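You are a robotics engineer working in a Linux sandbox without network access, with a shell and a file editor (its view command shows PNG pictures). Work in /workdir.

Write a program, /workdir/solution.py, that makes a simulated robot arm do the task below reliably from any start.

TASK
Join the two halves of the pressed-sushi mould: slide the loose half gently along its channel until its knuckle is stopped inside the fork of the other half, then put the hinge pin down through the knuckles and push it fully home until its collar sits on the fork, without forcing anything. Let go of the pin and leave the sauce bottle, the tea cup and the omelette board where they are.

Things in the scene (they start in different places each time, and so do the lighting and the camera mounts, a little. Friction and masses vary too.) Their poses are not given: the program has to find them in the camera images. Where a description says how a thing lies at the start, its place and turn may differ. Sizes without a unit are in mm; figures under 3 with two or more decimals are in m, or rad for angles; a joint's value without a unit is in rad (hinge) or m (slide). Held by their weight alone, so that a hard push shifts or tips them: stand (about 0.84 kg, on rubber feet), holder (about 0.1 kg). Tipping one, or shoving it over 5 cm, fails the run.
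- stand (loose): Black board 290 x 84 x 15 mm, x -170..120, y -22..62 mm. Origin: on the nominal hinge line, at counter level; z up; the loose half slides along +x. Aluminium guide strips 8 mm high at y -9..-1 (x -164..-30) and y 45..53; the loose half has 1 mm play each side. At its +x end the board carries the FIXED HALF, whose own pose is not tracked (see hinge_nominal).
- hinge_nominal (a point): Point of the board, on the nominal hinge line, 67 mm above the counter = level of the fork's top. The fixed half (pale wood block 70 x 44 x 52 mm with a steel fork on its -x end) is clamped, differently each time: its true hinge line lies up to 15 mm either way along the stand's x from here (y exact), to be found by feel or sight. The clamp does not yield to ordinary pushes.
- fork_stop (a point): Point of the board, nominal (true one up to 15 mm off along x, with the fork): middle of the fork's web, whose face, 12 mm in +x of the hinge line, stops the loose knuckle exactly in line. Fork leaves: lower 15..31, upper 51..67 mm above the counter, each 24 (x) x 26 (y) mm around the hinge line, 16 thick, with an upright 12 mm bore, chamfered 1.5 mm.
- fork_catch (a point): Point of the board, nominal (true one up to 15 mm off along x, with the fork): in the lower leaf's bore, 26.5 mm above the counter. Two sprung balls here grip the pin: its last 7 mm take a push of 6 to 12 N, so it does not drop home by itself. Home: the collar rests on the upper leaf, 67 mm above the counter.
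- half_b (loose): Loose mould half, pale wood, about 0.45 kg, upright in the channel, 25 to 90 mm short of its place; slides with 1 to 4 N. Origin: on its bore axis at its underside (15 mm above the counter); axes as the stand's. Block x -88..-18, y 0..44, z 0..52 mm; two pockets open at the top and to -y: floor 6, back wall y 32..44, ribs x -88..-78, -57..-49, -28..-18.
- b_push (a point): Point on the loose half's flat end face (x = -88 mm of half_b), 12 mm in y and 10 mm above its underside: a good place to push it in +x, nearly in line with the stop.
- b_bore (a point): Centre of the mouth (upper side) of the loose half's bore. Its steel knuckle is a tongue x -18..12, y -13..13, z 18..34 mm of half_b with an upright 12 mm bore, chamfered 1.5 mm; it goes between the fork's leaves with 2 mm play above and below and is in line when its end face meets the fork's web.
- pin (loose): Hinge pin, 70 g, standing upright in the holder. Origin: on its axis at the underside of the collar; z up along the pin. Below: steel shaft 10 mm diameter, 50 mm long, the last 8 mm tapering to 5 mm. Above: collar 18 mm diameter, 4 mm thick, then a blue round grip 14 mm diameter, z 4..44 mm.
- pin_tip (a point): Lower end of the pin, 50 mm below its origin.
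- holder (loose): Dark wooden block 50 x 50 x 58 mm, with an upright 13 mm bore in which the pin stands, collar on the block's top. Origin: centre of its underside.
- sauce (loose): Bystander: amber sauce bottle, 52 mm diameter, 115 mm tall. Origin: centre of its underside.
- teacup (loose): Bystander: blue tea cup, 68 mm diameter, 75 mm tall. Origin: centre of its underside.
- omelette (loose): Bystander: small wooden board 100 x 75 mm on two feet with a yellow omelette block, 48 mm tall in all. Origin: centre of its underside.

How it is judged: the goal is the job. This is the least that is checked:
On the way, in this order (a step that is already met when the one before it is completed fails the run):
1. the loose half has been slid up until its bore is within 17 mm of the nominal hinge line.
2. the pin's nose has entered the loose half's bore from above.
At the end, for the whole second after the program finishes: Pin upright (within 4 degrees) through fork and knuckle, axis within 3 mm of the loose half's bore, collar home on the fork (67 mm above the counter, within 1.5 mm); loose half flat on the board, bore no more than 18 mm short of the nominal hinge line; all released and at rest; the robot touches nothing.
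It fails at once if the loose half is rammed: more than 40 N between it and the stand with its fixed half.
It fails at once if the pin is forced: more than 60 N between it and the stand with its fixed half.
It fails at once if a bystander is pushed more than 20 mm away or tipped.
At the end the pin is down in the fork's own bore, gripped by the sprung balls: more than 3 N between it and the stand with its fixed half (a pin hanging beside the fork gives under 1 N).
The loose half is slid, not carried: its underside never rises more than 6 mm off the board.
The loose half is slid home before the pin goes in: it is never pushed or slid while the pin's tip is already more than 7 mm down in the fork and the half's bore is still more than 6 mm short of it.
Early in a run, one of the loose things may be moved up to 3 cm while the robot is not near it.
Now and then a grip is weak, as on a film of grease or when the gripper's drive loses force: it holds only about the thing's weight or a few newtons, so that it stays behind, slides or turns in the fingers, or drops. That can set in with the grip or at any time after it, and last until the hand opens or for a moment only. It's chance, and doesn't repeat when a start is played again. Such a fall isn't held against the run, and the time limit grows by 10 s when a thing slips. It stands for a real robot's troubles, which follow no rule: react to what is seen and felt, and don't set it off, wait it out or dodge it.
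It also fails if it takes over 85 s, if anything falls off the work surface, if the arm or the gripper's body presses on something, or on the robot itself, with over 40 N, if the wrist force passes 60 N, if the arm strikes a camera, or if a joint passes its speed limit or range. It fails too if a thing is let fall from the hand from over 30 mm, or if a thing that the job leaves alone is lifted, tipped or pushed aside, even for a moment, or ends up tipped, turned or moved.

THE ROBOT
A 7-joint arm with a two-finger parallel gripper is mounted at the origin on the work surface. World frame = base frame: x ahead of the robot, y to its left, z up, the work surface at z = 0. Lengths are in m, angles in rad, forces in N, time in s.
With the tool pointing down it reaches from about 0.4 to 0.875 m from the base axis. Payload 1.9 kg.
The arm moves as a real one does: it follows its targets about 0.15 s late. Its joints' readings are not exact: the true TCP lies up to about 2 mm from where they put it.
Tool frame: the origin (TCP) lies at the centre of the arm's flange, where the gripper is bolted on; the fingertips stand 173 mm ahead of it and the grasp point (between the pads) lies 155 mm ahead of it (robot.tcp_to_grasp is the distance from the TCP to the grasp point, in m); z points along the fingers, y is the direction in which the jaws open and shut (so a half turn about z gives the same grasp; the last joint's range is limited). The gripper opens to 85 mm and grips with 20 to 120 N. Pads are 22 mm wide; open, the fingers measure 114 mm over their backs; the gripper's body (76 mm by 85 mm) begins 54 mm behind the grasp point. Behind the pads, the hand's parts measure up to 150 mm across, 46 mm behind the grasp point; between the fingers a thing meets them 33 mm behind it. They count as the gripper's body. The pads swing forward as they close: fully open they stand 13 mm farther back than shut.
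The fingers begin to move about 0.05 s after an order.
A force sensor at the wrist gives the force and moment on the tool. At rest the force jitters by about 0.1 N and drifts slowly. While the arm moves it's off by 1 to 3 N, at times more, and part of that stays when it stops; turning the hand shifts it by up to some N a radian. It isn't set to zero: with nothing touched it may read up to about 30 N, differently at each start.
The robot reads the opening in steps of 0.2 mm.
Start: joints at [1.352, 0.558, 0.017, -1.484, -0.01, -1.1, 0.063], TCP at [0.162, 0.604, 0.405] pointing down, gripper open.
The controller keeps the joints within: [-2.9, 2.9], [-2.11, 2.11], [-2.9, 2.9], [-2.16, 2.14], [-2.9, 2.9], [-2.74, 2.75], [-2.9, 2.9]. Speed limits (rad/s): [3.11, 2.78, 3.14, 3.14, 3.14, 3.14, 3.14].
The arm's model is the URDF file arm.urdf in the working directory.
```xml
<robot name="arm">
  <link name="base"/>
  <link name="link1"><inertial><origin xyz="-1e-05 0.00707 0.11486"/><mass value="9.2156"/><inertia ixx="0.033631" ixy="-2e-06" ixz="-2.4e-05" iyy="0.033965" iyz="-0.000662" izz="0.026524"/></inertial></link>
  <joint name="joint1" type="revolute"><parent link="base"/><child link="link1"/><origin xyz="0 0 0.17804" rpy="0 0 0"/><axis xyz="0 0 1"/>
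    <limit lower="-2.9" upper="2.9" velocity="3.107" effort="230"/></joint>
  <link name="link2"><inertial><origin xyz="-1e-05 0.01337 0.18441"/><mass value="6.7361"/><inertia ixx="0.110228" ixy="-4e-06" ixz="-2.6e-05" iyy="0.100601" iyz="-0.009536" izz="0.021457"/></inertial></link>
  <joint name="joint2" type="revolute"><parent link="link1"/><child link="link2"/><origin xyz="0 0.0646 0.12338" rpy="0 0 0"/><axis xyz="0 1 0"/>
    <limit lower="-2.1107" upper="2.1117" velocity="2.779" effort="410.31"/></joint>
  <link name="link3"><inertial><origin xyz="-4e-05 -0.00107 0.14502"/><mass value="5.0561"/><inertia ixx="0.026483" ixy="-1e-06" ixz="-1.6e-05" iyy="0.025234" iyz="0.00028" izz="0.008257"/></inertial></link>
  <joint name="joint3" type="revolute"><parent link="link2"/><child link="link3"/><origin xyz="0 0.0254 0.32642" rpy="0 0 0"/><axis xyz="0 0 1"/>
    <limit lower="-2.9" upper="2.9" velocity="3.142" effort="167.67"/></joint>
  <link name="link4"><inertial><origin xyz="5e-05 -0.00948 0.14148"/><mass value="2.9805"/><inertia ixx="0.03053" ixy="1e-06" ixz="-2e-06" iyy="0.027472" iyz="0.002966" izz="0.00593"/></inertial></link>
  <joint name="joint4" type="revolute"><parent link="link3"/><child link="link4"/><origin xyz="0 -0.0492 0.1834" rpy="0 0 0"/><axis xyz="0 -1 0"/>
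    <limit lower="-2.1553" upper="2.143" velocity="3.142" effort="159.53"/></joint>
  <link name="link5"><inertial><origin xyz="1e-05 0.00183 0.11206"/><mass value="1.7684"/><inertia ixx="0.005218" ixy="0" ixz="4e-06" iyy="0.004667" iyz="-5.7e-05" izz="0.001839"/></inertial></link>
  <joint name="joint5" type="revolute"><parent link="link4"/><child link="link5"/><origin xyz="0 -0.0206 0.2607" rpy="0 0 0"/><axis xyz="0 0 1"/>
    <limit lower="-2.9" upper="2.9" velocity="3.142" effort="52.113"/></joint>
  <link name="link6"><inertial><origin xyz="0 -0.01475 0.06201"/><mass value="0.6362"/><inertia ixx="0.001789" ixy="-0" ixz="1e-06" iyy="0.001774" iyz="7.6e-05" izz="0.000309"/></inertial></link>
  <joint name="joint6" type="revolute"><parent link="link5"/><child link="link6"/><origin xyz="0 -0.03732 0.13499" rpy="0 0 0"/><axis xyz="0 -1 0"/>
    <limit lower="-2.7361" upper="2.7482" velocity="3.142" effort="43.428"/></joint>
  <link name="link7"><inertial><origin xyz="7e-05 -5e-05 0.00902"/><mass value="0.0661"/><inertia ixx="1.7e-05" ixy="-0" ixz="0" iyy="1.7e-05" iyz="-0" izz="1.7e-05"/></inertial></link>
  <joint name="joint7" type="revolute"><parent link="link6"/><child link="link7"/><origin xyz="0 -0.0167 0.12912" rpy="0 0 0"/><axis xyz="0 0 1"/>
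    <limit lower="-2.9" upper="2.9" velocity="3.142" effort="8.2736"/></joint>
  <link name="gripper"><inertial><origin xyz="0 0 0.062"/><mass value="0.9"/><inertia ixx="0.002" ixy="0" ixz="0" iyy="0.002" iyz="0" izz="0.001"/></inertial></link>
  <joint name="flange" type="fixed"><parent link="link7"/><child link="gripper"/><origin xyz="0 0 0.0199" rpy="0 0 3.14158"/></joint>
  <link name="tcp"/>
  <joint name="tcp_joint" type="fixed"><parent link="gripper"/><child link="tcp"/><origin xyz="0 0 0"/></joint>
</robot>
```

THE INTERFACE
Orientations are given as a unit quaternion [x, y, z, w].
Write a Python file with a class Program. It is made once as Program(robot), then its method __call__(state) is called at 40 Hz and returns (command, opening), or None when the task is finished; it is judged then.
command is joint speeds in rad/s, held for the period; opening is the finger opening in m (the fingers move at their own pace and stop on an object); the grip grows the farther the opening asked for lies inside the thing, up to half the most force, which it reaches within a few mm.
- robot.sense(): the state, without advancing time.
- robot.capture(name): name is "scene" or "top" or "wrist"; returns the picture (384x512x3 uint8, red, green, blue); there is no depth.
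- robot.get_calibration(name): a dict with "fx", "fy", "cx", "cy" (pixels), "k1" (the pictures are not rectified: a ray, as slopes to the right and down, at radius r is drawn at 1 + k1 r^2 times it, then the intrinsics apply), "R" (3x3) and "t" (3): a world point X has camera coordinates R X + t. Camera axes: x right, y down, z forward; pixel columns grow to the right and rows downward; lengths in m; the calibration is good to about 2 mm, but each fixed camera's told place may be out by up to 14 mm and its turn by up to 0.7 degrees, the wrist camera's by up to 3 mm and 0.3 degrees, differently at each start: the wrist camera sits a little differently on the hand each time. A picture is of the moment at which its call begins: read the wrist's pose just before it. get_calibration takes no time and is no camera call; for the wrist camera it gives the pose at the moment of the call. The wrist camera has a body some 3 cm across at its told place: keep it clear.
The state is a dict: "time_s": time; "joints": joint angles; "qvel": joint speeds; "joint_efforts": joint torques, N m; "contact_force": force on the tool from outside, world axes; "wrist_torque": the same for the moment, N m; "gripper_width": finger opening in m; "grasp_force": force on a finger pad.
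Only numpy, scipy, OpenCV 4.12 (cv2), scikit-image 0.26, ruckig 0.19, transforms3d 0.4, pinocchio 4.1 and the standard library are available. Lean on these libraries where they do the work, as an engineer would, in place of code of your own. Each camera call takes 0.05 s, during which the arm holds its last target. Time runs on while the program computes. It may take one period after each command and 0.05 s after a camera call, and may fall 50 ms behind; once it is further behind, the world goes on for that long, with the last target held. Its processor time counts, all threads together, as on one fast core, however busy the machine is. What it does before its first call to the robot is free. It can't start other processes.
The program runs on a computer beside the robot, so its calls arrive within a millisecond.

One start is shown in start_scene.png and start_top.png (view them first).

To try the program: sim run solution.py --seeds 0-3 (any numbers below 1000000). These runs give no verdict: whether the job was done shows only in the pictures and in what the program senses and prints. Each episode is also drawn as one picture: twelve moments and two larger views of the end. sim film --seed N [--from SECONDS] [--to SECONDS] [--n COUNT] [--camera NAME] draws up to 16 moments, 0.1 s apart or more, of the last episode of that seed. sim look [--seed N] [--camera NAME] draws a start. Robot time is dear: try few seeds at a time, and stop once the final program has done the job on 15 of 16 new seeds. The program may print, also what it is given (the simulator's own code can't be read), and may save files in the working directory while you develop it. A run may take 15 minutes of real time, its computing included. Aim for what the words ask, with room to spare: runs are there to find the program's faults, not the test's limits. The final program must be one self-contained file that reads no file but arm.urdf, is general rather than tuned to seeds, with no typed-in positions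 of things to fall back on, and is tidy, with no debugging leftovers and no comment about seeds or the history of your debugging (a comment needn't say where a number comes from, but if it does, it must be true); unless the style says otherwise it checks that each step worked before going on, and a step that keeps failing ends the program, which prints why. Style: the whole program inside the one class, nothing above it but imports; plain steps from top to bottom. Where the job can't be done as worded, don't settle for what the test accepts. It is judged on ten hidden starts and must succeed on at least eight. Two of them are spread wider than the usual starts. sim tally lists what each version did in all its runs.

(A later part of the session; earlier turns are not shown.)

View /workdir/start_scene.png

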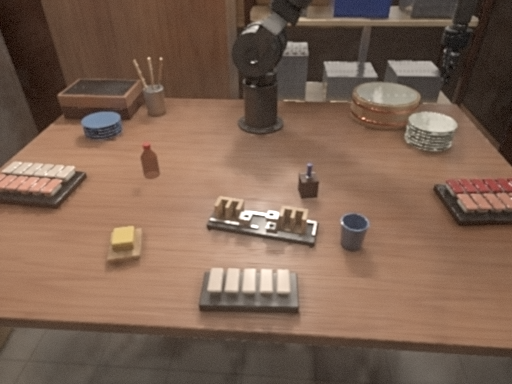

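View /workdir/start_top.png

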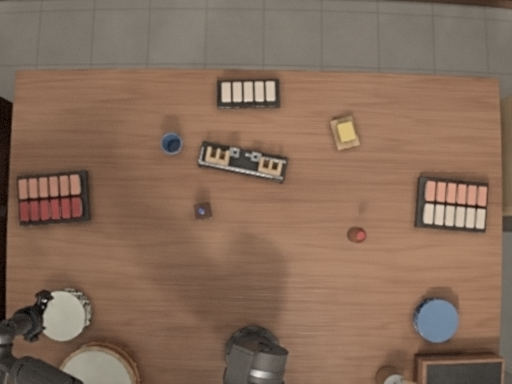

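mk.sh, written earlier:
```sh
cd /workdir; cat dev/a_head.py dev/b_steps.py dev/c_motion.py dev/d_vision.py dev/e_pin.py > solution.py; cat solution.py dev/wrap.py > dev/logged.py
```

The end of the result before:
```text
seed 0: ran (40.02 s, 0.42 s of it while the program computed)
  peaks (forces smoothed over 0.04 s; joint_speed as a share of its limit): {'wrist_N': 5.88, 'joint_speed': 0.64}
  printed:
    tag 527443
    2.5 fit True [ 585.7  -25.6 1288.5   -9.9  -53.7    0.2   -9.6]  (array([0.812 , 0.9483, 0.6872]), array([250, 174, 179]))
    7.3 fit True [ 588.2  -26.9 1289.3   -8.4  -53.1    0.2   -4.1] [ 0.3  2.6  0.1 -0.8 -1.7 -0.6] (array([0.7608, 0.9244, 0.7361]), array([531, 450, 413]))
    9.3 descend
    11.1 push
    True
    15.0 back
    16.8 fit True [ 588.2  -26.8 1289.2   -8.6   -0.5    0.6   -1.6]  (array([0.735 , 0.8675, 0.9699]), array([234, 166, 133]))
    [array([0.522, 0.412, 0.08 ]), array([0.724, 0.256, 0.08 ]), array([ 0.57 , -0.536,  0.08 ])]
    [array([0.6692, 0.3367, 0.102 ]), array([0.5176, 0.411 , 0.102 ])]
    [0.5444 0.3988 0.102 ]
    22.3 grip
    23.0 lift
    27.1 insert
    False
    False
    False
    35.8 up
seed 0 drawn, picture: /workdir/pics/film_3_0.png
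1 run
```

```bash
cd /workdir; python3 -c "import matplotlib" ; cat > dev/show.py <<'E'
import pickle,sys,numpy as np,cv2
D=pickle.load(open(f'dev/run_{sys.argv[1]}.pkl','rb'))
t0,t1=map(float,sys.argv[2:4]); k=int(sys.argv[4]) if len(sys.argv)>4 else 1
I=[]
for i,v in enumerate(D['views']):
    if t0<=v['time']<=t1:
        im=v['image'][...,::-1].copy();cv2.putText(im,'%d %.1f'%(i,v['time']),(5,20),0,.6,(0,255,0),2);I.append(im)
I=I[::k]
while len(I)%3:I.append(I[0]*0)
cv2.imwrite('dev/m.png',np.vstack([np.hstack(I[i:i+3]) for i in range(0,len(I),3)]))
E
cat > dev/tab.py <<'E'
import pickle,sys,numpy as np
D=pickle.load(open(f'dev/run_{sys.argv[1]}.pkl','rb'));L=np.array(D['log']);m=D['mould']
t0,t1=map(float,sys.argv[2:4]);c,s=np.cos(m[2]),np.sin(m[2]);R=np.array([[c,-s,0],[s,c,0],[0,0,1]]);o=np.r_[m[:2],0]
L=L[(L[:,0]>=t0)&(L[:,0]<=t1)];f=lambda v:' '.join('%.1f'%x for x in v)
for r in L[::int(sys.argv[4])]: print('%.2f'%r[0],'c',f((r[1:4]-o)@R*1e3),'m',f((r[6:9]-o)@R*1e3),'F',f((r[9:12]-L[0,9:12])@R),'g',f([r[12]*1e3,r[13]]))
E
python3 dev/show.py 527443 7 30; python3 dev/tab.py 527443 10.8 15.6 3
```

View /workdir/dev/m.png

```text
10.81 c -106.2 11.4 53.9 m -106.2 11.4 58.7 F 0.0 0.0 0.0 g 14.0 0.0
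10.88 c -106.2 11.4 53.9 m -106.2 11.4 56.9 F 0.6 -0.2 0.2 g 14.0 0.0
10.96 c -106.2 11.4 53.9 m -106.3 11.5 55.3 F 0.9 -0.7 -0.8 g 14.0 0.0
11.03 c -106.2 11.4 53.9 m -106.3 11.6 54.6 F 0.6 -0.4 -0.4 g 14.0 0.0
11.11 c -106.2 11.4 53.9 m -106.3 11.5 54.5 F 0.6 -0.2 -0.5 g 14.0 0.0
11.23 c -104.3 11.4 53.9 m -106.2 11.5 54.5 F 0.9 -0.2 -0.5 g 14.0 0.0
11.31 c -102.5 11.4 53.9 m -106.2 11.4 54.5 F 0.7 -0.1 -0.6 g 14.0 0.0
11.38 c -100.6 11.4 53.9 m -106.2 11.4 54.5 F 0.5 -0.0 -0.6 g 14.0 0.0
11.46 c -98.7 11.4 53.9 m -106.1 11.4 54.5 F 0.1 -0.5 -0.8 g 14.0 0.0
11.53 c -96.8 11.4 53.9 m -104.6 11.5 54.5 F 0.2 -0.1 -0.6 g 14.0 0.0
11.61 c -95.0 11.4 53.9 m -102.2 11.7 54.4 F -0.8 0.0 0.7 g 14.0 0.5
11.68 c -93.1 11.4 53.9 m -99.7 12.0 54.1 F -1.8 -0.6 2.2 g 14.0 0.9
11.76 c -91.2 11.4 53.9 m -97.2 12.3 53.8 F -1.6 -1.0 1.8 g 14.0 0.9
11.83 c -89.3 11.4 53.9 m -95.0 12.6 53.5 F -1.4 -0.3 1.0 g 14.0 0.9
11.91 c -87.5 11.4 53.9 m -92.9 12.8 53.3 F -1.0 -2.1 1.1 g 14.0 0.9
11.98 c -85.6 11.4 53.9 m -91.0 13.0 53.2 F -1.0 -2.0 0.6 g 14.0 0.9
12.06 c -83.7 11.4 53.9 m -89.2 13.2 53.1 F -0.6 -1.4 -0.0 g 14.0 0.8
12.13 c -81.8 11.4 53.9 m -87.2 12.8 53.1 F -0.2 0.0 -1.5 g 14.0 0.5
12.21 c -80.0 11.4 53.9 m -84.9 11.5 53.5 F -1.2 0.3 -0.8 g 14.0 0.6
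12.28 c -78.1 11.4 53.9 m -82.5 10.9 53.8 F 0.1 0.5 -1.5 g 14.0 0.5
12.36 c -76.2 11.4 53.9 m -80.4 10.5 54.0 F 0.3 0.5 -1.4 g 14.0 0.6
12.43 c -74.3 11.4 53.9 m -78.4 10.3 54.2 F -0.3 1.0 -0.9 g 14.0 0.6
12.51 c -72.5 11.4 53.9 m -76.4 10.2 54.2 F 0.4 0.6 -1.6 g 14.0 0.6
12.58 c -70.6 11.4 53.9 m -74.4 10.1 54.3 F 0.1 0.1 -1.4 g 14.0 0.5
12.66 c -68.7 11.4 53.9 m -72.5 10.2 54.3 F -0.5 -0.4 -1.0 g 14.0 0.5
12.73 c -66.8 11.4 53.9 m -70.6 10.3 54.3 F -0.8 -0.2 -0.4 g 14.0 0.6
12.81 c -65.0 11.4 53.9 m -68.7 10.4 54.3 F -0.2 -0.2 0.1 g 14.0 0.7
12.88 c -63.1 11.4 53.9 m -66.9 10.6 54.3 F -0.8 0.0 1.2 g 14.0 0.8
12.96 c -61.2 11.4 53.9 m -65.0 10.7 54.2 F -1.3 -0.7 2.1 g 14.0 0.9
13.03 c -59.3 11.4 53.9 m -63.2 10.9 54.2 F -1.3 -0.7 1.8 g 14.0 0.9
13.11 c -57.5 11.4 53.9 m -61.3 11.1 54.1 F -0.5 -0.4 1.3 g 14.0 0.8
13.18 c -55.6 11.4 53.9 m -59.4 11.2 54.0 F -0.8 -0.3 1.6 g 14.0 0.9
13.26 c -54.8 11.4 53.9 m -57.5 11.3 54.0 F -0.9 -0.2 1.3 g 14.0 0.9
13.33 c -54.5 11.4 53.9 m -55.7 11.3 53.9 F -1.0 -0.3 1.3 g 14.0 0.8
13.41 c -54.2 11.4 53.9 m -54.6 11.4 53.9 F -0.9 -0.3 1.3 g 14.0 0.8
13.48 c -53.9 11.4 53.9 m -54.1 11.4 53.9 F -0.9 0.4 1.6 g 14.0 0.9
13.56 c -53.6 11.4 53.9 m -53.8 11.4 53.9 F -1.1 0.1 1.4 g 14.0 0.9
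13.63 c -53.3 11.4 53.9 m -53.6 11.4 53.9 F -1.1 0.1 1.3 g 14.0 0.9
13.71 c -53.0 11.4 53.9 m -53.5 11.5 53.9 F -0.7 -0.6 -0.9 g 14.0 0.6
13.78 c -52.7 11.4 53.9 m -53.3 11.5 53.9 F -0.7 -0.4 0.2 g 14.0 0.7
13.86 c -52.4 11.4 53.9 m -53.1 11.5 53.9 F -0.8 0.1 0.1 g 14.0 0.7
13.93 c -52.1 11.4 53.9 m -52.8 11.5 53.9 F -0.7 0.3 0.1 g 14.0 0.7
14.01 c -51.8 11.4 53.9 m -52.4 11.5 53.9 F -0.5 0.4 0.1 g 14.0 0.6
14.08 c -51.5 11.4 53.9 m -52.1 11.4 53.9 F -0.4 0.3 0.0 g 14.0 0.6
14.16 c -51.2 11.4 53.9 m -51.8 11.4 53.9 F -0.4 -0.1 -0.4 g 14.0 0.6
14.23 c -50.9 11.4 53.9 m -51.4 11.5 53.9 F -0.3 -0.0 -1.1 g 14.0 0.5
14.31 c -50.6 11.4 53.9 m -51.1 11.5 53.9 F -0.4 0.1 -0.5 g 14.0 0.6
14.38 c -50.3 11.4 53.9 m -50.9 11.5 53.9 F -1.5 0.2 -0.6 g 14.0 1.0
14.46 c -50.0 11.4 53.9 m -50.6 11.5 53.9 F -1.8 0.4 0.0 g 14.0 1.2
14.53 c -49.7 11.4 53.9 m -50.5 11.5 53.9 F -4.2 0.5 0.9 g 14.0 2.5
14.61 c -49.4 11.4 53.9 m -50.5 11.5 53.9 F -4.2 0.5 -0.9 g 14.0 2.3
14.68 c -50.0 11.4 53.9 m -50.5 11.5 53.9 F -5.8 0.5 -0.0 g 14.0 3.1
14.76 c -50.0 11.4 53.9 m -50.4 11.5 53.9 F -5.0 0.8 0.2 g 14.0 2.8
14.83 c -50.0 11.4 53.9 m -50.4 11.5 53.9 F -5.0 0.9 0.2 g 14.0 2.8
14.91 c -50.0 11.4 53.9 m -50.4 11.5 53.9 F -4.9 0.9 0.2 g 14.0 2.8
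15.03 c -50.3 11.4 53.9 m -50.4 11.5 53.9 F -5.0 0.7 0.3 g 14.0 2.8
15.11 c -52.1 11.4 53.9 m -50.4 11.5 53.9 F -4.9 0.7 0.1 g 14.0 2.8
15.18 c -53.0 11.4 53.9 m -50.4 11.5 53.9 F -4.9 0.9 0.3 g 14.0 2.8
15.26 c -53.0 11.4 54.8 m -50.4 11.5 53.9 F -5.0 0.9 0.2 g 14.0 2.8
15.33 c -53.0 11.4 59.9 m -50.4 11.5 53.9 F -5.0 0.9 0.3 g 14.0 2.8
15.41 c -53.0 11.4 70.5 m -50.6 11.9 54.0 F 0.5 -0.5 0.2 g 14.0 0.0
15.48 c -53.0 11.4 85.6 m -51.6 13.5 56.3 F 0.6 0.3 -0.7 g 14.0 0.0
15.56 c -53.0 11.4 102.7 m -52.7 14.2 64.8 F -0.7 -0.4 -1.6 g 14.0 0.0
Traceback (most recent call last):
  File "<string>", line 1, in <module>
    import matplotlib
ModuleNotFoundError: No module named 'matplotlib'
```

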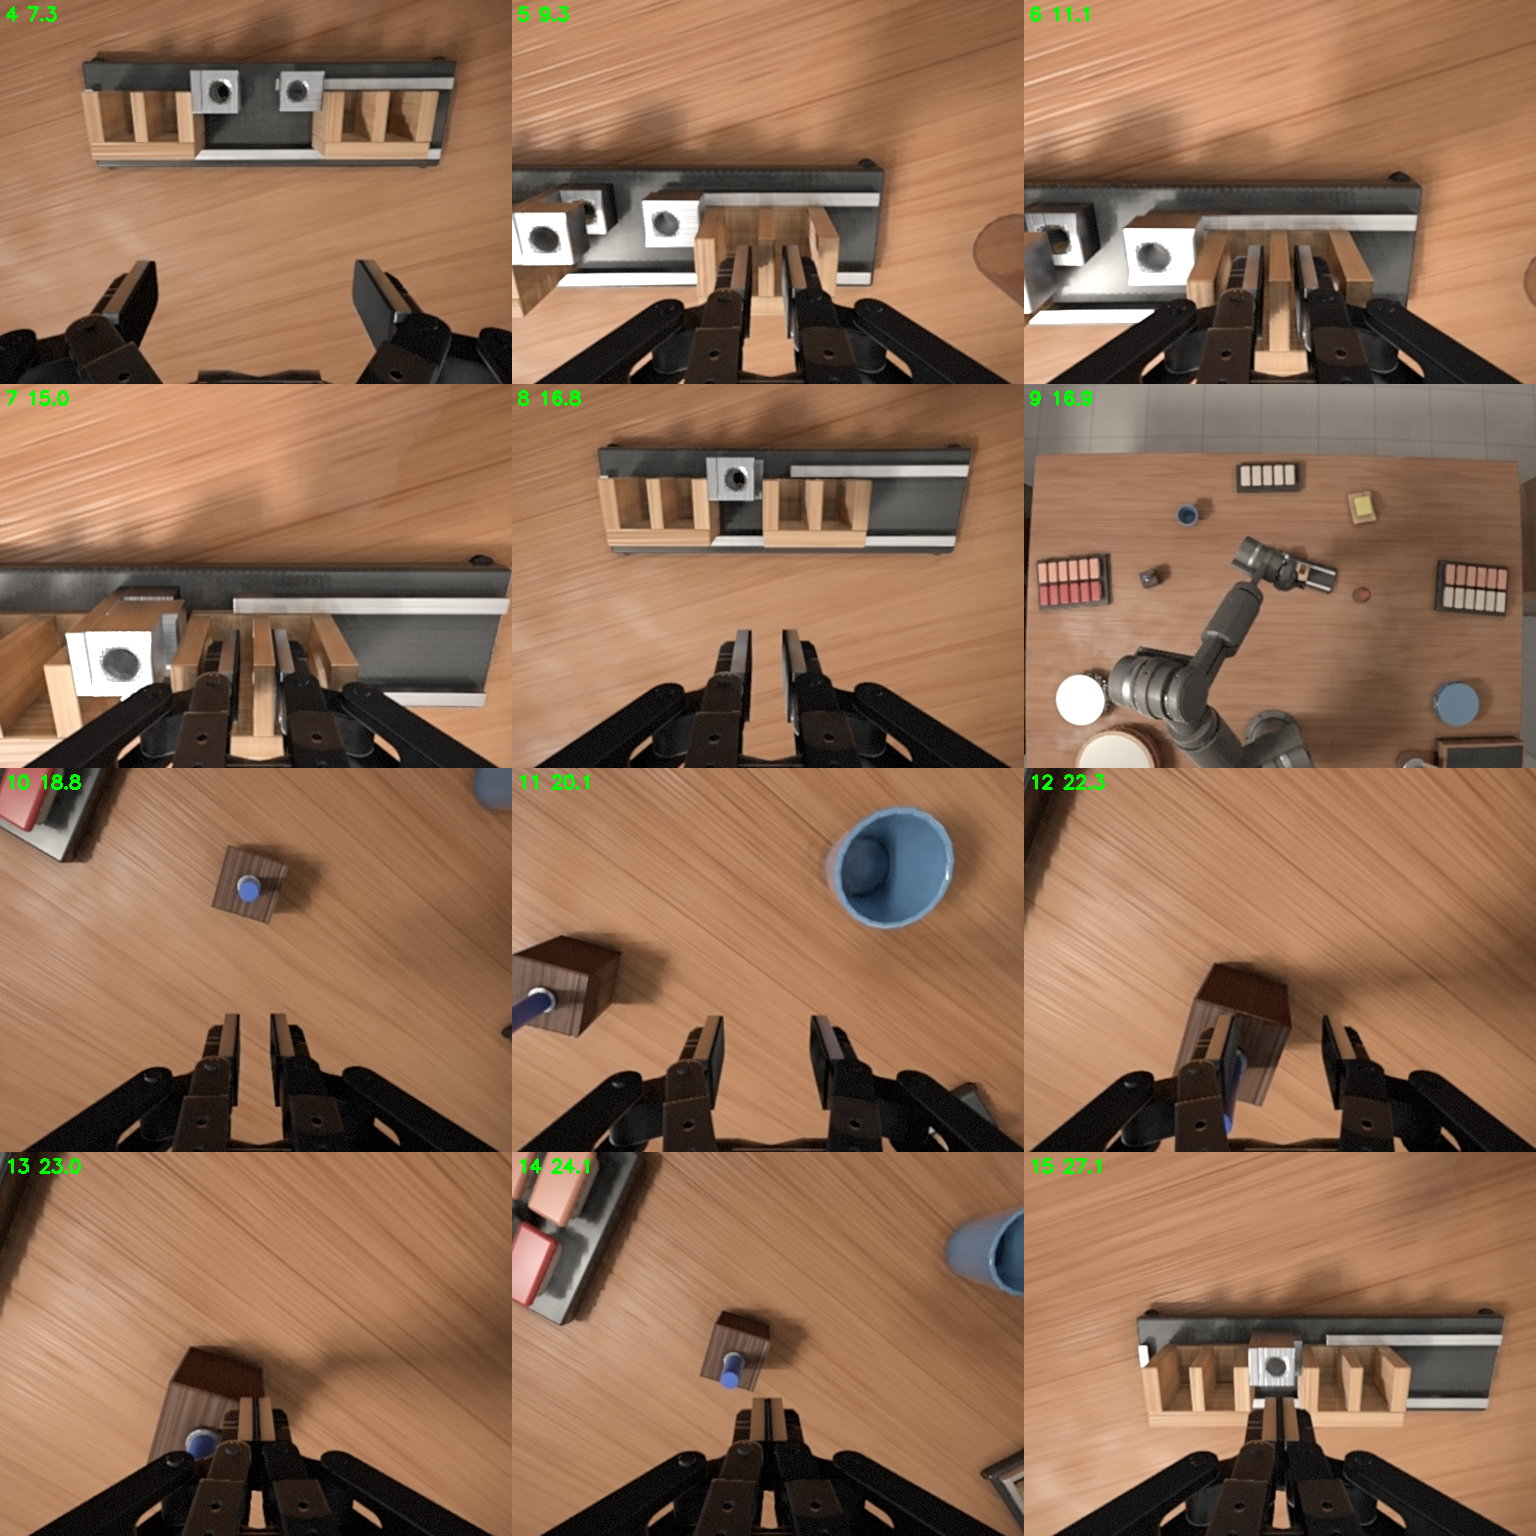

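```bash
cd /workdir; python3 - <<'E'
s=open('dev/d_vision.py').read()
a=s.index("    def find_edges"); b=s.index("    def fit_mould")
s=s[:a]+'''    def mould_edges(self, view, part, reach):
        """A part's visible edge points, the image edges near them, and how many were expected."""
        rows = self.part_edges(part)
        points, outward, face = rows[:, :3], rows[:, 3:6], rows[:, 6]
        up = np.array([0.0, 0.0, 1.0])
        pixels, beside, ahead, below = (
            self.project(view, self.on_part(part, points + shift))
            for shift in (0, outward, np.cross(up, outward), -face[:, None] * up))
        edges, normals, seen = self.nearest_edges(view, pixels, ahead, reach)
        # A side face seen as a thin sliver makes a double edge, which is left out.
        face_width = (((below - pixels) * normals).sum(1)
                      * np.sign(((beside - pixels) * normals).sum(1)))
        clear = points + np.where(face[:, None] > 0, 0.5 * outward - 0.0001 * up, 0.002 * up)
        usable = (((face_width < 0.5) | (face_width > 4)) & self.in_sight(view, pixels)
                  & ~self.hidden(self.on_part(part, clear), view["eye"]))
        seen &= usable
        return points[seen], edges[seen], normals[seen], usable.sum()

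'''+s[b:]
s=s.replace("self.find_edges","self.mould_edges")
s=s.replace('''            miss = np.concatenate(misses(values))
            softened = np.sign(miss) * softness * np.sqrt(np.log1p((miss / softness) ** 2))
            return np.r_[softened, (values - prior) / spread[:free]]
''','''            return np.r_[self.soften(np.concatenate(misses(values)), reach / 4),
                         (values - prior) / spread[:free]]
''').replace("            softness = reach / 4\n","")
s=s.replace('''        return view

''','''        view["eye"] = -view["R"].T @ view["t"]
        return view

''',1)
s=s.replace("    # ---- Seeing the mould",'''    def in_sight(self, view, pixels):
        """Which pixels lie in the part of a wrist picture that the fingers leave free."""
        fingertips = self.project(view, view["hand"].act(np.array([0.011, 0, 0.018])))
        return (pixels > 8).all(-1) & (pixels < [504, fingertips[1] - 4]).all(-1)

    def nearest_edges(self, view, pixels, ahead, reach):
        """Image edges across an outline that runs from pixels to ahead: place, normal, found."""
        normals = (ahead - pixels) @ [[0, 1], [-1, 0]]
        normals /= np.linalg.norm(normals, axis=1, keepdims=True) + 1e-12
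        steps = np.arange(-reach - 1, reach + 1.01, 0.25)
        profile = self.sample(view, pixels[:, None] + steps[:, None] * normals[:, None])
        contrast = np.linalg.norm(profile[:, 6:] - profile[:, :-6], axis=2)
        peak = (contrast[:, 1:-1] >= contrast[:, :-2]) & (contrast[:, 1:-1] > contrast[:, 2:])
        steps = steps[4:-4]
        merit = peak * contrast[:, 1:-1] * np.exp(-0.5 * (steps / reach) ** 2)
        return pixels + steps[merit.argmax(1), None] * normals, normals, merit.max(1) > 15

    @staticmethod
    def soften(miss, scale):
        """Residuals whose squares make a Cauchy loss, so that they can be stacked with priors."""
        return np.sign(miss) * scale * np.sqrt(np.log1p((miss / scale) ** 2))

    # ---- Seeing the mould''')
open('dev/d_vision.py','w').write(s)

s=open('dev/e_pin.py').read()
s=s[:s.index("    def blue_blobs")]+'''    def grip_pixel(self, view):
        """Middle of the pin's blue grip in a wrist picture, or None. The cup's blue is greener."""
        red, green, blue = cv2.split(cv2.GaussianBlur(view["image"], (0, 0), 1))
        indigo = np.minimum.reduce([blue - red, blue - green, blue + red - 2 * green])
        count, labels, stats, _ = cv2.connectedComponentsWithStats((blue - red > 12).astype(np.uint8))
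        mm_per_pixel = 1000 * (view["eye"][2] - 0.06) / view["fx"]
        area = stats[:, cv2.CC_STAT_AREA] * mm_per_pixel ** 2
        indigo *= ((area > 60) & (area < 1200))[labels]
        if indigo.max() < 15:
            return None
        rows, cols = np.nonzero((labels == labels.flat[indigo.argmax()]) & (indigo > 0.4 * indigo.max()))
        return np.average([cols, rows], axis=1, weights=(blue - red)[rows, cols] ** 2)

    def point_at(self, view, pixel, height):
        """The point at a given height that is seen at pixel."""
        fit = least_squares(lambda xy: self.project(view, np.r_[xy, height]) - pixel, view["eye"][:2])
        return np.r_[fit.x, height]
'''
open('dev/e_pin.py','w').write(s)

s=open('dev/b_steps.py').read()
s=s.replace('''            tops = self.blue_blobs(view, 0.102)
            print(tops)
            if tops:
''','''            pixel = self.grip_pixel(view)
            if pixel is not None:
''').replace("tops[0]","self.point_at(view, pixel, 0.102)").replace("self.blue_blobs(view, 0.102)[0]","self.point_at(view, self.grip_pixel(view), 0.102)")
s=s.replace("""np.r_[0.003 * along, 0, 0])
""","""np.r_[0.0035 * along, 0, 0])
                yield from self.settle()
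                yield from self.creep([0, 0, 1], 0.02, 0.04, 8)
""")
s=s.replace("""        yield from self.move([*top[:2], self.TRAVEL_Z""","""        yield from self.creep([0, 0, 1], 0.03, 0.03, 8)
        yield from self.wait(0.3)
        self.picture()
        yield from self.move([*top[:2], self.TRAVEL_Z""")
open('dev/b_steps.py','w').write(s)
E
sh dev/mk.sh; sim run dev/logged.py --seeds 1-3
```

```text
seed 1: ran (49.97 s, 0.37 s of it while the program computed)
  peaks (forces smoothed over 0.04 s; joint_speed as a share of its limit): {'wrist_N': 26.37, 'joint_speed': 0.64}
  printed:
    tag 527443
    2.3 fit True [ 597.4  181.4 1848.4    4.9  -55.4   -0.    -2.6]  (array([0.765 , 0.9076, 0.9106]), array([234, 184, 179]))
    7.1 fit True [ 600.2  179.3 1850.4    5.8  -55.1    0.    -4.7] [-2.8  2.3  0.1 -0.1 -0.3 -0.1] (array([0.6554, 0.8414, 0.8193]), array([531, 454, 404]))
    9.1 descend
    10.9 push
    True
    15.4 back
    18.4 fit True [ 599.8  181.5 1851.8    6.3   -2.     0.    -9.6]  (array([0.6194, 0.8253, 0.9852]), array([247, 166, 135]))
    20.4 descend
    22.3 push
    True
    24.5 back
    27.5 fit True [ 599.8  182.4 1852.2    6.3   -0.5   -0.9   -6.5]  (array([0.65  , 0.8313, 0.9437]), array([260, 166, 142]))
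    [array([ 0.424, -0.28 ,  0.08 ]), array([0.748, 0.308, 0.08 ]), array([0.434, 0.562, 0.08 ])]
    [ 0.4299 -0.3036  0.102 ]
    32.3 grip
    33.0 lift
    38.0 insert
    False
    False
    True
    45.8 up
seed 2: ran (37.29 s, 0.42 s of it while the program computed)
  peaks (forces smoothed over 0.04 s; joint_speed as a share of its limit): {'wrist_N': 9.44, 'joint_speed': 0.64}
  printed:
    tag 527443
    2.5 fit True [ 589.1   -6.7 1331.    -3.4  -53.1    0.    -7.7]  (array([0.7823, 0.8807, 0.8596]), array([248, 176, 171]))
    7.4 fit True [ 592.5   -6.7 1331.    -2.6  -53.5   -0.    -5.2] [-0.2  2.9  1.9 -0.4  1.7  0.6] (array([0.8911, 0.8629, 0.8048]), array([551, 445, 415]))
    9.3 descend
    11.2 push
    True
    15.1 back
    18.2 fit True [ 592.6   -6.5 1331.5   -2.5   -2.     0.2   -8.4]  (array([0.747 , 0.8976, 0.9111]), array([249, 166, 135]))
    20.2 descend
    22.1 push
    True
    24.1 back
    27.1 fit True [ 592.6   -6.5 1331.5   -2.4   -2.2   -1.   -12.7]  (array([0.7985, 0.8614, 1.    ]), array([263, 166, 143]))
    29.1 descend
    31.0 push
    True
    32.9 back
    35.9 fit True [ 592.6   -6.5 1331.4   -2.6   -3.1   -0.8  -14.5]  (array([0.7719, 0.8795, 0.972 ]), array([263, 166, 143]))
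    Giving up: the loose half does not slide home
seed 3: ran (48.4 s, 0.45 s of it while the program computed)
  peaks (forces smoothed over 0.04 s; joint_speed as a share of its limit): {'wrist_N': 23.36, 'joint_speed': 0.64}
  printed:
    tag 527443
    2.5 fit True [ 475.3   26.2 1626.1   12.8  -48.8   -0.4    0.8]  (array([0.8067, 0.8161, 0.8571]), array([238, 174, 189]))
    7.3 fit True [ 476.6   25.  1625.7   12.9  -48.1   -0.2    3.2] [-0.8  0.7 -0.6 -2.4 -0.  -0.1] (array([0.6828, 0.8787, 0.8452]), array([536, 445, 420]))
    9.4 descend
    11.2 push
    True
    14.8 back
    17.9 fit True [ 476.6   25.  1626.6   12.9   -1.1   -0.8  -12.9]  (array([0.6953, 0.8373, 0.8601]), array([256, 166, 143]))
    19.9 descend
    21.8 push
    True
    23.5 back
    26.5 fit True [ 476.7   25.3 1626.8   12.9   -0.5   -1.3   -2.7]  (array([0.6693, 0.8103, 0.8533]), array([251, 174, 150]))
    [array([0.708, 0.234, 0.08 ]), array([0.51 , 0.536, 0.08 ]), array([0.446, 0.528, 0.08 ])]
    [0.527  0.3604 0.102 ]
    31.6 grip
    32.4 lift
    37.4 insert
    False
    False
    True
    44.2 up
seed 1 drawn, picture: /workdir/pics/film_6_1.png
seed 2 drawn, picture: /workdir/pics/film_6_2.png
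seed 3 drawn, picture: /workdir/pics/film_6_3.png
3 run
```

```bash
cd /workdir; sed -i "s/int(r.get_calibration('top')\['fx'\]\*1000)/(int(abs(r.get_calibration('top')['t'][1])*1e7)%10000)/" dev/wrap.py; cp dev/run_527443.pkl dev/run_s3.pkl; python3 dev/show.py s3 26 60; python3 dev/tab.py s3 12.8 16.8 4; python3 dev/tab.py s3 31.4 35 5;  python3 dev/tab.py s3 37.2 45.4 6
```

View /workdir/dev/m.png

```text
12.82 c -64.9 11.8 53.9 m -69.0 11.6 54.3 F 0.0 0.0 0.0 g 14.0 0.6
12.92 c -62.4 11.8 53.9 m -66.5 11.7 54.1 F -0.2 -0.4 0.6 g 14.0 0.7
13.02 c -59.9 11.8 53.9 m -64.0 11.7 54.1 F -0.7 0.6 0.2 g 14.0 0.6
13.12 c -57.9 11.8 53.9 m -61.6 11.8 54.0 F 0.4 0.0 0.6 g 14.0 0.7
13.22 c -57.5 11.8 53.9 m -59.2 11.8 54.0 F -0.5 -0.3 0.8 g 14.0 0.6
13.32 c -57.1 11.8 53.9 m -57.9 11.8 54.0 F 0.4 -0.3 -0.0 g 14.0 0.6
13.42 c -56.7 11.8 53.9 m -57.4 11.8 54.0 F -0.6 0.3 0.3 g 14.0 0.7
13.52 c -56.3 11.8 53.9 m -56.7 11.7 53.8 F 0.1 -0.0 0.1 g 14.0 0.6
13.62 c -55.9 11.8 53.9 m -56.4 11.7 53.8 F -0.3 0.1 0.2 g 14.0 0.7
13.72 c -55.5 11.8 53.9 m -56.0 11.7 53.8 F -0.2 0.2 0.0 g 14.0 0.7
13.82 c -55.1 11.8 53.9 m -55.5 11.8 53.8 F -0.4 -0.4 -0.3 g 14.0 0.7
13.92 c -54.7 11.8 53.9 m -55.1 11.8 53.8 F 0.0 -0.0 0.2 g 14.0 0.7
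14.02 c -54.3 11.8 53.9 m -54.7 11.8 53.7 F -0.3 -0.1 -0.3 g 14.0 0.7
14.12 c -53.9 11.8 53.9 m -54.3 11.9 53.7 F -0.1 -0.1 -0.2 g 14.0 0.6
14.22 c -53.5 11.8 53.9 m -54.0 11.8 53.7 F -0.1 0.5 -0.4 g 14.0 0.6
14.32 c -53.1 11.8 53.9 m -53.6 11.7 53.9 F -0.0 0.6 -2.3 g 14.0 0.6
14.42 c -52.7 11.8 53.9 m -53.3 11.6 54.1 F -2.5 1.4 -4.3 g 14.0 1.9
14.52 c -52.3 11.8 53.9 m -53.0 11.6 54.1 F -2.4 0.9 -3.9 g 14.0 1.9
14.62 c -51.9 11.8 53.9 m -52.6 11.6 54.1 F -2.4 0.6 -3.9 g 14.0 1.9
14.72 c -51.5 11.8 53.9 m -52.1 11.5 54.1 F -2.6 0.6 -3.6 g 14.0 1.9
14.82 c -51.1 11.8 53.9 m -51.6 11.5 54.1 F -2.8 0.5 -3.8 g 14.0 1.9
14.92 c -50.7 11.8 53.9 m -51.1 11.5 54.1 F -2.4 0.4 -3.8 g 14.0 1.9
15.02 c -50.3 11.8 53.9 m -50.9 11.7 53.9 F -3.5 -1.0 2.2 g 14.0 2.2
15.12 c -50.9 11.8 53.9 m -50.9 11.7 53.9 F -5.2 -0.7 3.7 g 14.0 3.2
15.22 c -50.9 11.8 53.9 m -50.9 11.7 53.9 F -5.1 -0.8 3.7 g 14.0 3.2
15.32 c -50.9 11.8 53.9 m -50.9 11.7 53.9 F -5.1 -1.0 3.7 g 14.0 3.2
15.47 c -51.9 11.8 53.9 m -50.9 11.7 53.9 F -5.3 -0.9 3.7 g 14.0 3.2
15.57 c -54.4 11.8 53.9 m -50.9 11.7 53.9 F -5.2 -0.9 3.6 g 14.0 3.2
15.67 c -54.4 11.8 53.9 m -50.9 11.7 53.9 F -5.3 -0.8 3.7 g 14.0 3.2
15.77 c -54.4 11.8 53.9 m -50.9 11.7 53.9 F -5.2 -0.7 3.4 g 14.0 3.3
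15.87 c -54.4 11.8 53.9 m -50.9 11.7 53.9 F -5.5 -0.4 3.4 g 14.0 3.3
15.97 c -54.4 11.8 53.9 m -50.9 11.7 53.9 F -5.4 -0.3 3.5 g 14.0 3.3
16.07 c -54.4 11.8 53.9 m -50.9 11.7 53.9 F -5.6 0.0 3.2 g 14.0 3.4
16.17 c -54.4 11.8 53.9 m -51.1 11.7 53.8 F 1.2 0.2 -0.9 g 14.0 0.2
16.27 c -54.4 11.8 53.9 m -52.5 11.8 53.8 F 2.0 0.1 -1.3 g 14.0 0.0
16.37 c -54.4 11.8 55.9 m -55.0 12.0 53.8 F 1.1 0.5 -1.3 g 14.0 0.0
16.47 c -54.4 11.8 59.9 m -56.8 12.1 53.9 F 1.1 0.4 -2.0 g 14.0 0.0
16.57 c -54.4 11.8 63.9 m -57.0 12.7 55.9 F 2.6 0.5 -2.8 g 14.0 0.6
16.67 c -54.4 11.8 67.9 m -57.4 13.2 60.0 F 1.5 0.4 -1.7 g 14.0 0.4
16.77 c -54.4 11.8 71.9 m -57.8 13.7 64.3 F 1.8 0.1 -1.8 g 14.0 0.4
31.42 c -419.7 298.1 86.3 m -421.9 295.5 110.0 F 0.0 0.0 0.0 g 39.9 0.0
31.54 c -419.7 298.1 84.0 m -422.4 295.7 92.2 F 0.7 -1.3 -2.9 g 39.9 0.0
31.67 c -419.7 298.1 84.0 m -420.7 298.4 84.2 F 0.4 -0.4 -2.9 g 39.9 0.0
31.79 c -419.7 298.1 84.0 m -420.3 298.8 83.5 F 0.5 -0.3 -1.5 g 39.9 0.0
31.92 c -419.7 298.1 84.0 m -419.9 299.2 83.3 F 0.7 -0.4 -1.8 g 39.9 0.0
32.04 c -419.7 298.1 84.0 m -419.8 299.4 83.2 F 0.7 -0.4 -1.7 g 39.9 0.0
32.17 c -419.7 298.1 84.0 m -419.8 299.4 83.2 F 0.9 -0.4 -1.6 g 39.9 0.0
32.29 c -419.7 298.1 84.0 m -419.8 299.4 83.2 F 0.6 -0.3 -1.6 g 39.9 0.0
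32.47 c -419.7 298.1 84.0 m -419.8 299.4 83.2 F 0.8 -0.3 -1.6 g 30.3 0.0
32.59 c -419.7 298.1 84.0 m -419.8 299.4 83.2 F 1.5 0.2 5.7 g 12.5 60.5
32.72 c -419.7 298.1 84.0 m -419.8 299.2 83.6 F 0.7 -0.2 -2.1 g 12.5 58.3
32.84 c -419.7 298.1 84.0 m -419.8 298.9 83.9 F 0.7 -0.2 -2.1 g 12.5 58.4
32.97 c -419.7 298.1 84.0 m -418.9 298.4 84.0 F 0.7 -0.0 -1.8 g 12.5 58.4
33.14 c -419.7 298.1 86.3 m -418.7 298.5 84.1 F 0.5 -0.0 -2.4 g 12.5 58.4
33.27 c -419.7 298.1 90.0 m -418.4 298.9 85.2 F 0.2 -1.0 -2.0 g 12.5 58.3
33.39 c -419.7 298.1 93.8 m -418.1 299.4 88.5 F 0.4 -0.2 -3.3 g 12.5 58.4
33.52 c -419.7 298.1 97.5 m -418.9 298.6 92.6 F 0.7 0.3 -2.3 g 12.5 58.4
33.64 c -419.7 298.1 101.3 m -419.8 297.7 96.6 F 0.6 -0.7 -1.5 g 12.5 58.4
33.77 c -419.7 298.1 105.0 m -420.1 297.5 100.4 F 0.6 -0.9 -3.0 g 12.5 58.4
33.89 c -419.7 298.1 108.8 m -420.2 297.5 104.1 F 0.4 -0.1 -2.5 g 12.5 58.4
34.02 c -419.7 298.1 112.5 m -420.2 297.6 108.0 F -0.1 -0.2 -2.7 g 12.5 58.4
34.14 c -419.7 298.1 114.0 m -420.1 297.6 111.7 F 0.3 -0.3 -2.7 g 12.5 58.4
34.27 c -419.7 298.1 114.0 m -420.1 297.5 114.3 F 0.8 0.1 -2.2 g 12.5 58.4
34.39 c -419.7 298.1 114.0 m -420.1 297.7 114.6 F 0.4 -0.1 -2.3 g 12.5 58.4
34.57 c -419.7 298.1 118.7 m -420.0 297.8 114.6 F 0.4 -0.2 -2.1 g 12.5 58.4
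34.69 c -419.7 298.1 135.7 m -419.9 298.6 116.9 F -0.0 0.2 -2.8 g 12.5 58.4
34.82 c -419.7 298.1 162.0 m -419.6 298.7 129.5 F 0.3 0.3 -3.4 g 12.5 58.4
34.94 c -419.7 298.1 188.3 m -419.7 297.9 153.3 F -0.4 -0.4 -2.1 g 12.5 58.4
37.22 c 0.0 -0.0 193.5 m -1.0 -0.1 210.2 F 0.0 0.0 0.0 g 12.5 58.4
37.37 c 0.0 -0.0 166.5 m 0.6 -5.0 199.4 F 2.9 -1.7 1.4 g 12.5 58.4
37.52 c 0.0 -0.0 151.0 m -0.2 -2.3 171.7 F 0.1 -1.1 0.0 g 12.5 58.4
37.67 c 0.0 -0.0 150.0 m -0.5 -0.3 152.8 F 0.7 -0.2 -1.1 g 12.5 58.4
37.82 c 0.0 -0.0 150.0 m 0.2 -0.6 150.3 F 0.6 0.0 -0.4 g 12.5 58.4
37.97 c 0.0 -0.0 150.0 m 0.3 -0.5 150.0 F 0.6 0.0 -0.3 g 12.5 58.4
38.17 c 0.0 -0.0 148.8 m 0.1 -0.1 149.7 F 0.6 -0.2 -0.2 g 12.5 58.4
38.32 c 0.0 -0.0 147.0 m 0.1 -0.2 149.4 F 0.5 0.1 -0.2 g 12.5 58.4
38.47 c 0.0 -0.0 145.2 m 0.2 -0.4 149.0 F 0.6 -0.1 -0.3 g 12.5 58.4
38.62 c 0.0 -0.0 143.4 m 0.3 -0.5 148.0 F 0.4 -0.5 -0.4 g 12.5 58.4
38.77 c 0.0 -0.0 141.6 m 0.1 -0.1 145.0 F 0.6 -0.1 0.5 g 12.5 58.4
38.92 c 0.0 -0.0 139.8 m 0.0 0.2 142.6 F 0.6 0.2 -0.5 g 12.5 58.4
39.07 c 0.0 -0.0 138.0 m 0.1 0.2 140.7 F 0.7 0.1 -0.4 g 12.5 58.4
39.22 c 0.0 -0.0 136.2 m 0.1 0.1 138.8 F 1.0 0.1 0.1 g 12.5 58.4
39.37 c 0.0 -0.0 134.4 m 0.2 0.1 137.0 F 0.7 0.1 -0.2 g 12.5 58.4
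39.52 c 0.0 -0.0 131.6 m 0.2 0.0 135.2 F 0.4 0.2 -0.1 g 12.5 58.4
39.67 c 0.0 -0.0 128.6 m 0.3 0.0 132.6 F 0.6 -0.2 -0.3 g 12.5 58.4
39.82 c 0.0 -0.0 125.6 m 0.3 0.1 129.5 F 1.0 0.3 -0.2 g 12.5 58.4
39.97 c 0.0 -0.0 122.6 m 0.4 0.1 126.5 F 0.3 0.0 -0.4 g 12.5 58.4
40.12 c 0.0 -0.0 119.6 m 0.5 0.0 123.5 F 1.1 0.8 -0.3 g 12.5 58.4
40.27 c 0.0 -0.0 116.6 m 0.5 0.0 120.5 F 0.6 -0.4 -0.1 g 12.5 58.4
40.42 c 0.0 -0.0 113.6 m 0.3 0.0 117.5 F 0.6 -0.3 0.2 g 12.5 58.4
40.57 c 0.0 -0.0 110.6 m -0.4 0.0 114.5 F 0.4 0.2 -0.7 g 12.5 58.4
40.72 c 0.0 -0.0 107.6 m -0.5 0.0 111.5 F 0.4 -0.1 -0.7 g 12.5 58.4
40.87 c 0.0 -0.0 105.8 m -0.5 0.0 108.5 F 0.6 -0.0 -0.1 g 12.5 58.4
41.02 c 0.0 -0.0 105.2 m -0.5 0.1 106.4 F 0.7 -0.2 -0.2 g 12.5 58.4
41.17 c 0.0 -0.0 104.6 m -0.4 -0.0 105.9 F 0.3 -0.4 -0.2 g 12.5 58.4
41.32 c 0.0 -0.0 104.0 m -0.4 -0.0 105.4 F 0.5 -0.2 -0.1 g 12.5 58.4
41.47 c 0.0 -0.0 103.4 m -0.4 -0.0 104.7 F 0.4 0.3 0.5 g 12.5 58.4
41.62 c 0.0 -0.0 102.8 m -0.4 -0.0 104.1 F 0.7 0.1 -0.4 g 12.5 58.4
41.77 c 0.0 -0.0 102.2 m -0.4 -0.0 103.5 F 0.5 0.1 -0.0 g 12.5 58.4
41.92 c 0.0 -0.0 101.6 m -0.4 0.0 102.9 F 0.6 0.3 0.2 g 12.5 58.4
42.07 c 0.0 -0.0 101.0 m -0.4 0.0 102.3 F 0.5 0.2 -0.1 g 12.5 58.4
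42.22 c 0.0 -0.0 100.4 m -0.4 -0.0 101.7 F 0.6 0.2 0.0 g 12.5 58.4
42.37 c 0.0 -0.0 99.8 m -0.4 -0.0 101.0 F 0.5 0.0 -0.0 g 12.5 58.4
42.52 c 0.0 -0.0 99.2 m -0.4 -0.0 100.4 F 0.4 -0.2 -0.2 g 12.5 58.4
42.67 c 0.0 -0.0 98.6 m -0.4 -0.0 99.8 F 0.8 0.1 -0.0 g 12.5 58.4
42.82 c 0.0 -0.0 98.0 m -0.4 0.0 99.2 F 0.5 0.2 -0.2 g 12.5 58.4
42.97 c 0.0 -0.0 97.4 m -0.4 0.1 98.6 F 0.1 0.6 -0.3 g 12.5 58.4
43.12 c 0.0 -0.0 96.8 m -0.4 0.1 98.0 F 0.6 1.3 0.1 g 12.5 58.4
43.27 c 0.0 -0.0 96.2 m -0.4 0.1 97.5 F 0.5 1.3 1.2 g 12.5 58.4
43.42 c 0.0 0.0 95.6 m -0.4 0.1 96.9 F 0.3 1.7 2.5 g 12.5 58.5
43.57 c 0.0 0.0 95.0 m -0.4 0.0 96.4 F 0.4 1.8 3.2 g 12.5 58.6
43.72 c 0.0 0.0 94.4 m -0.4 0.0 95.7 F 0.2 1.4 3.0 g 12.5 58.6
43.87 c 0.0 0.0 93.8 m -0.4 0.1 95.0 F 0.2 1.3 1.6 g 12.5 58.6
44.02 c 0.0 0.0 93.2 m -0.4 0.1 94.5 F 0.4 1.6 5.2 g 12.5 58.8
44.17 c 0.0 0.1 92.6 m -0.4 -0.1 94.1 F 0.0 1.8 5.2 g 12.5 58.8
44.32 c 0.0 0.1 92.0 m -0.3 -0.2 93.4 F 0.7 1.6 3.4 g 12.5 58.8
44.47 c 0.0 0.1 91.4 m -0.2 -0.3 92.7 F 1.2 1.6 2.5 g 12.5 58.7
44.62 c 0.1 0.2 90.8 m -0.2 -0.3 92.6 F 1.1 2.8 10.8 g 12.5 59.3
44.77 c 0.1 0.4 90.2 m -0.2 -0.4 92.5 F 1.1 4.0 16.8 g 12.5 59.9
44.92 c 0.1 0.4 90.7 m -0.2 -0.3 92.3 F 2.6 2.9 26.3 g 12.5 61.0
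45.07 c 0.1 0.4 90.7 m -0.2 -0.3 92.3 F 2.7 2.9 26.5 g 12.5 61.0
45.22 c 0.1 0.4 90.7 m -0.2 -0.3 92.3 F 2.6 3.0 26.5 g 12.5 61.0
```

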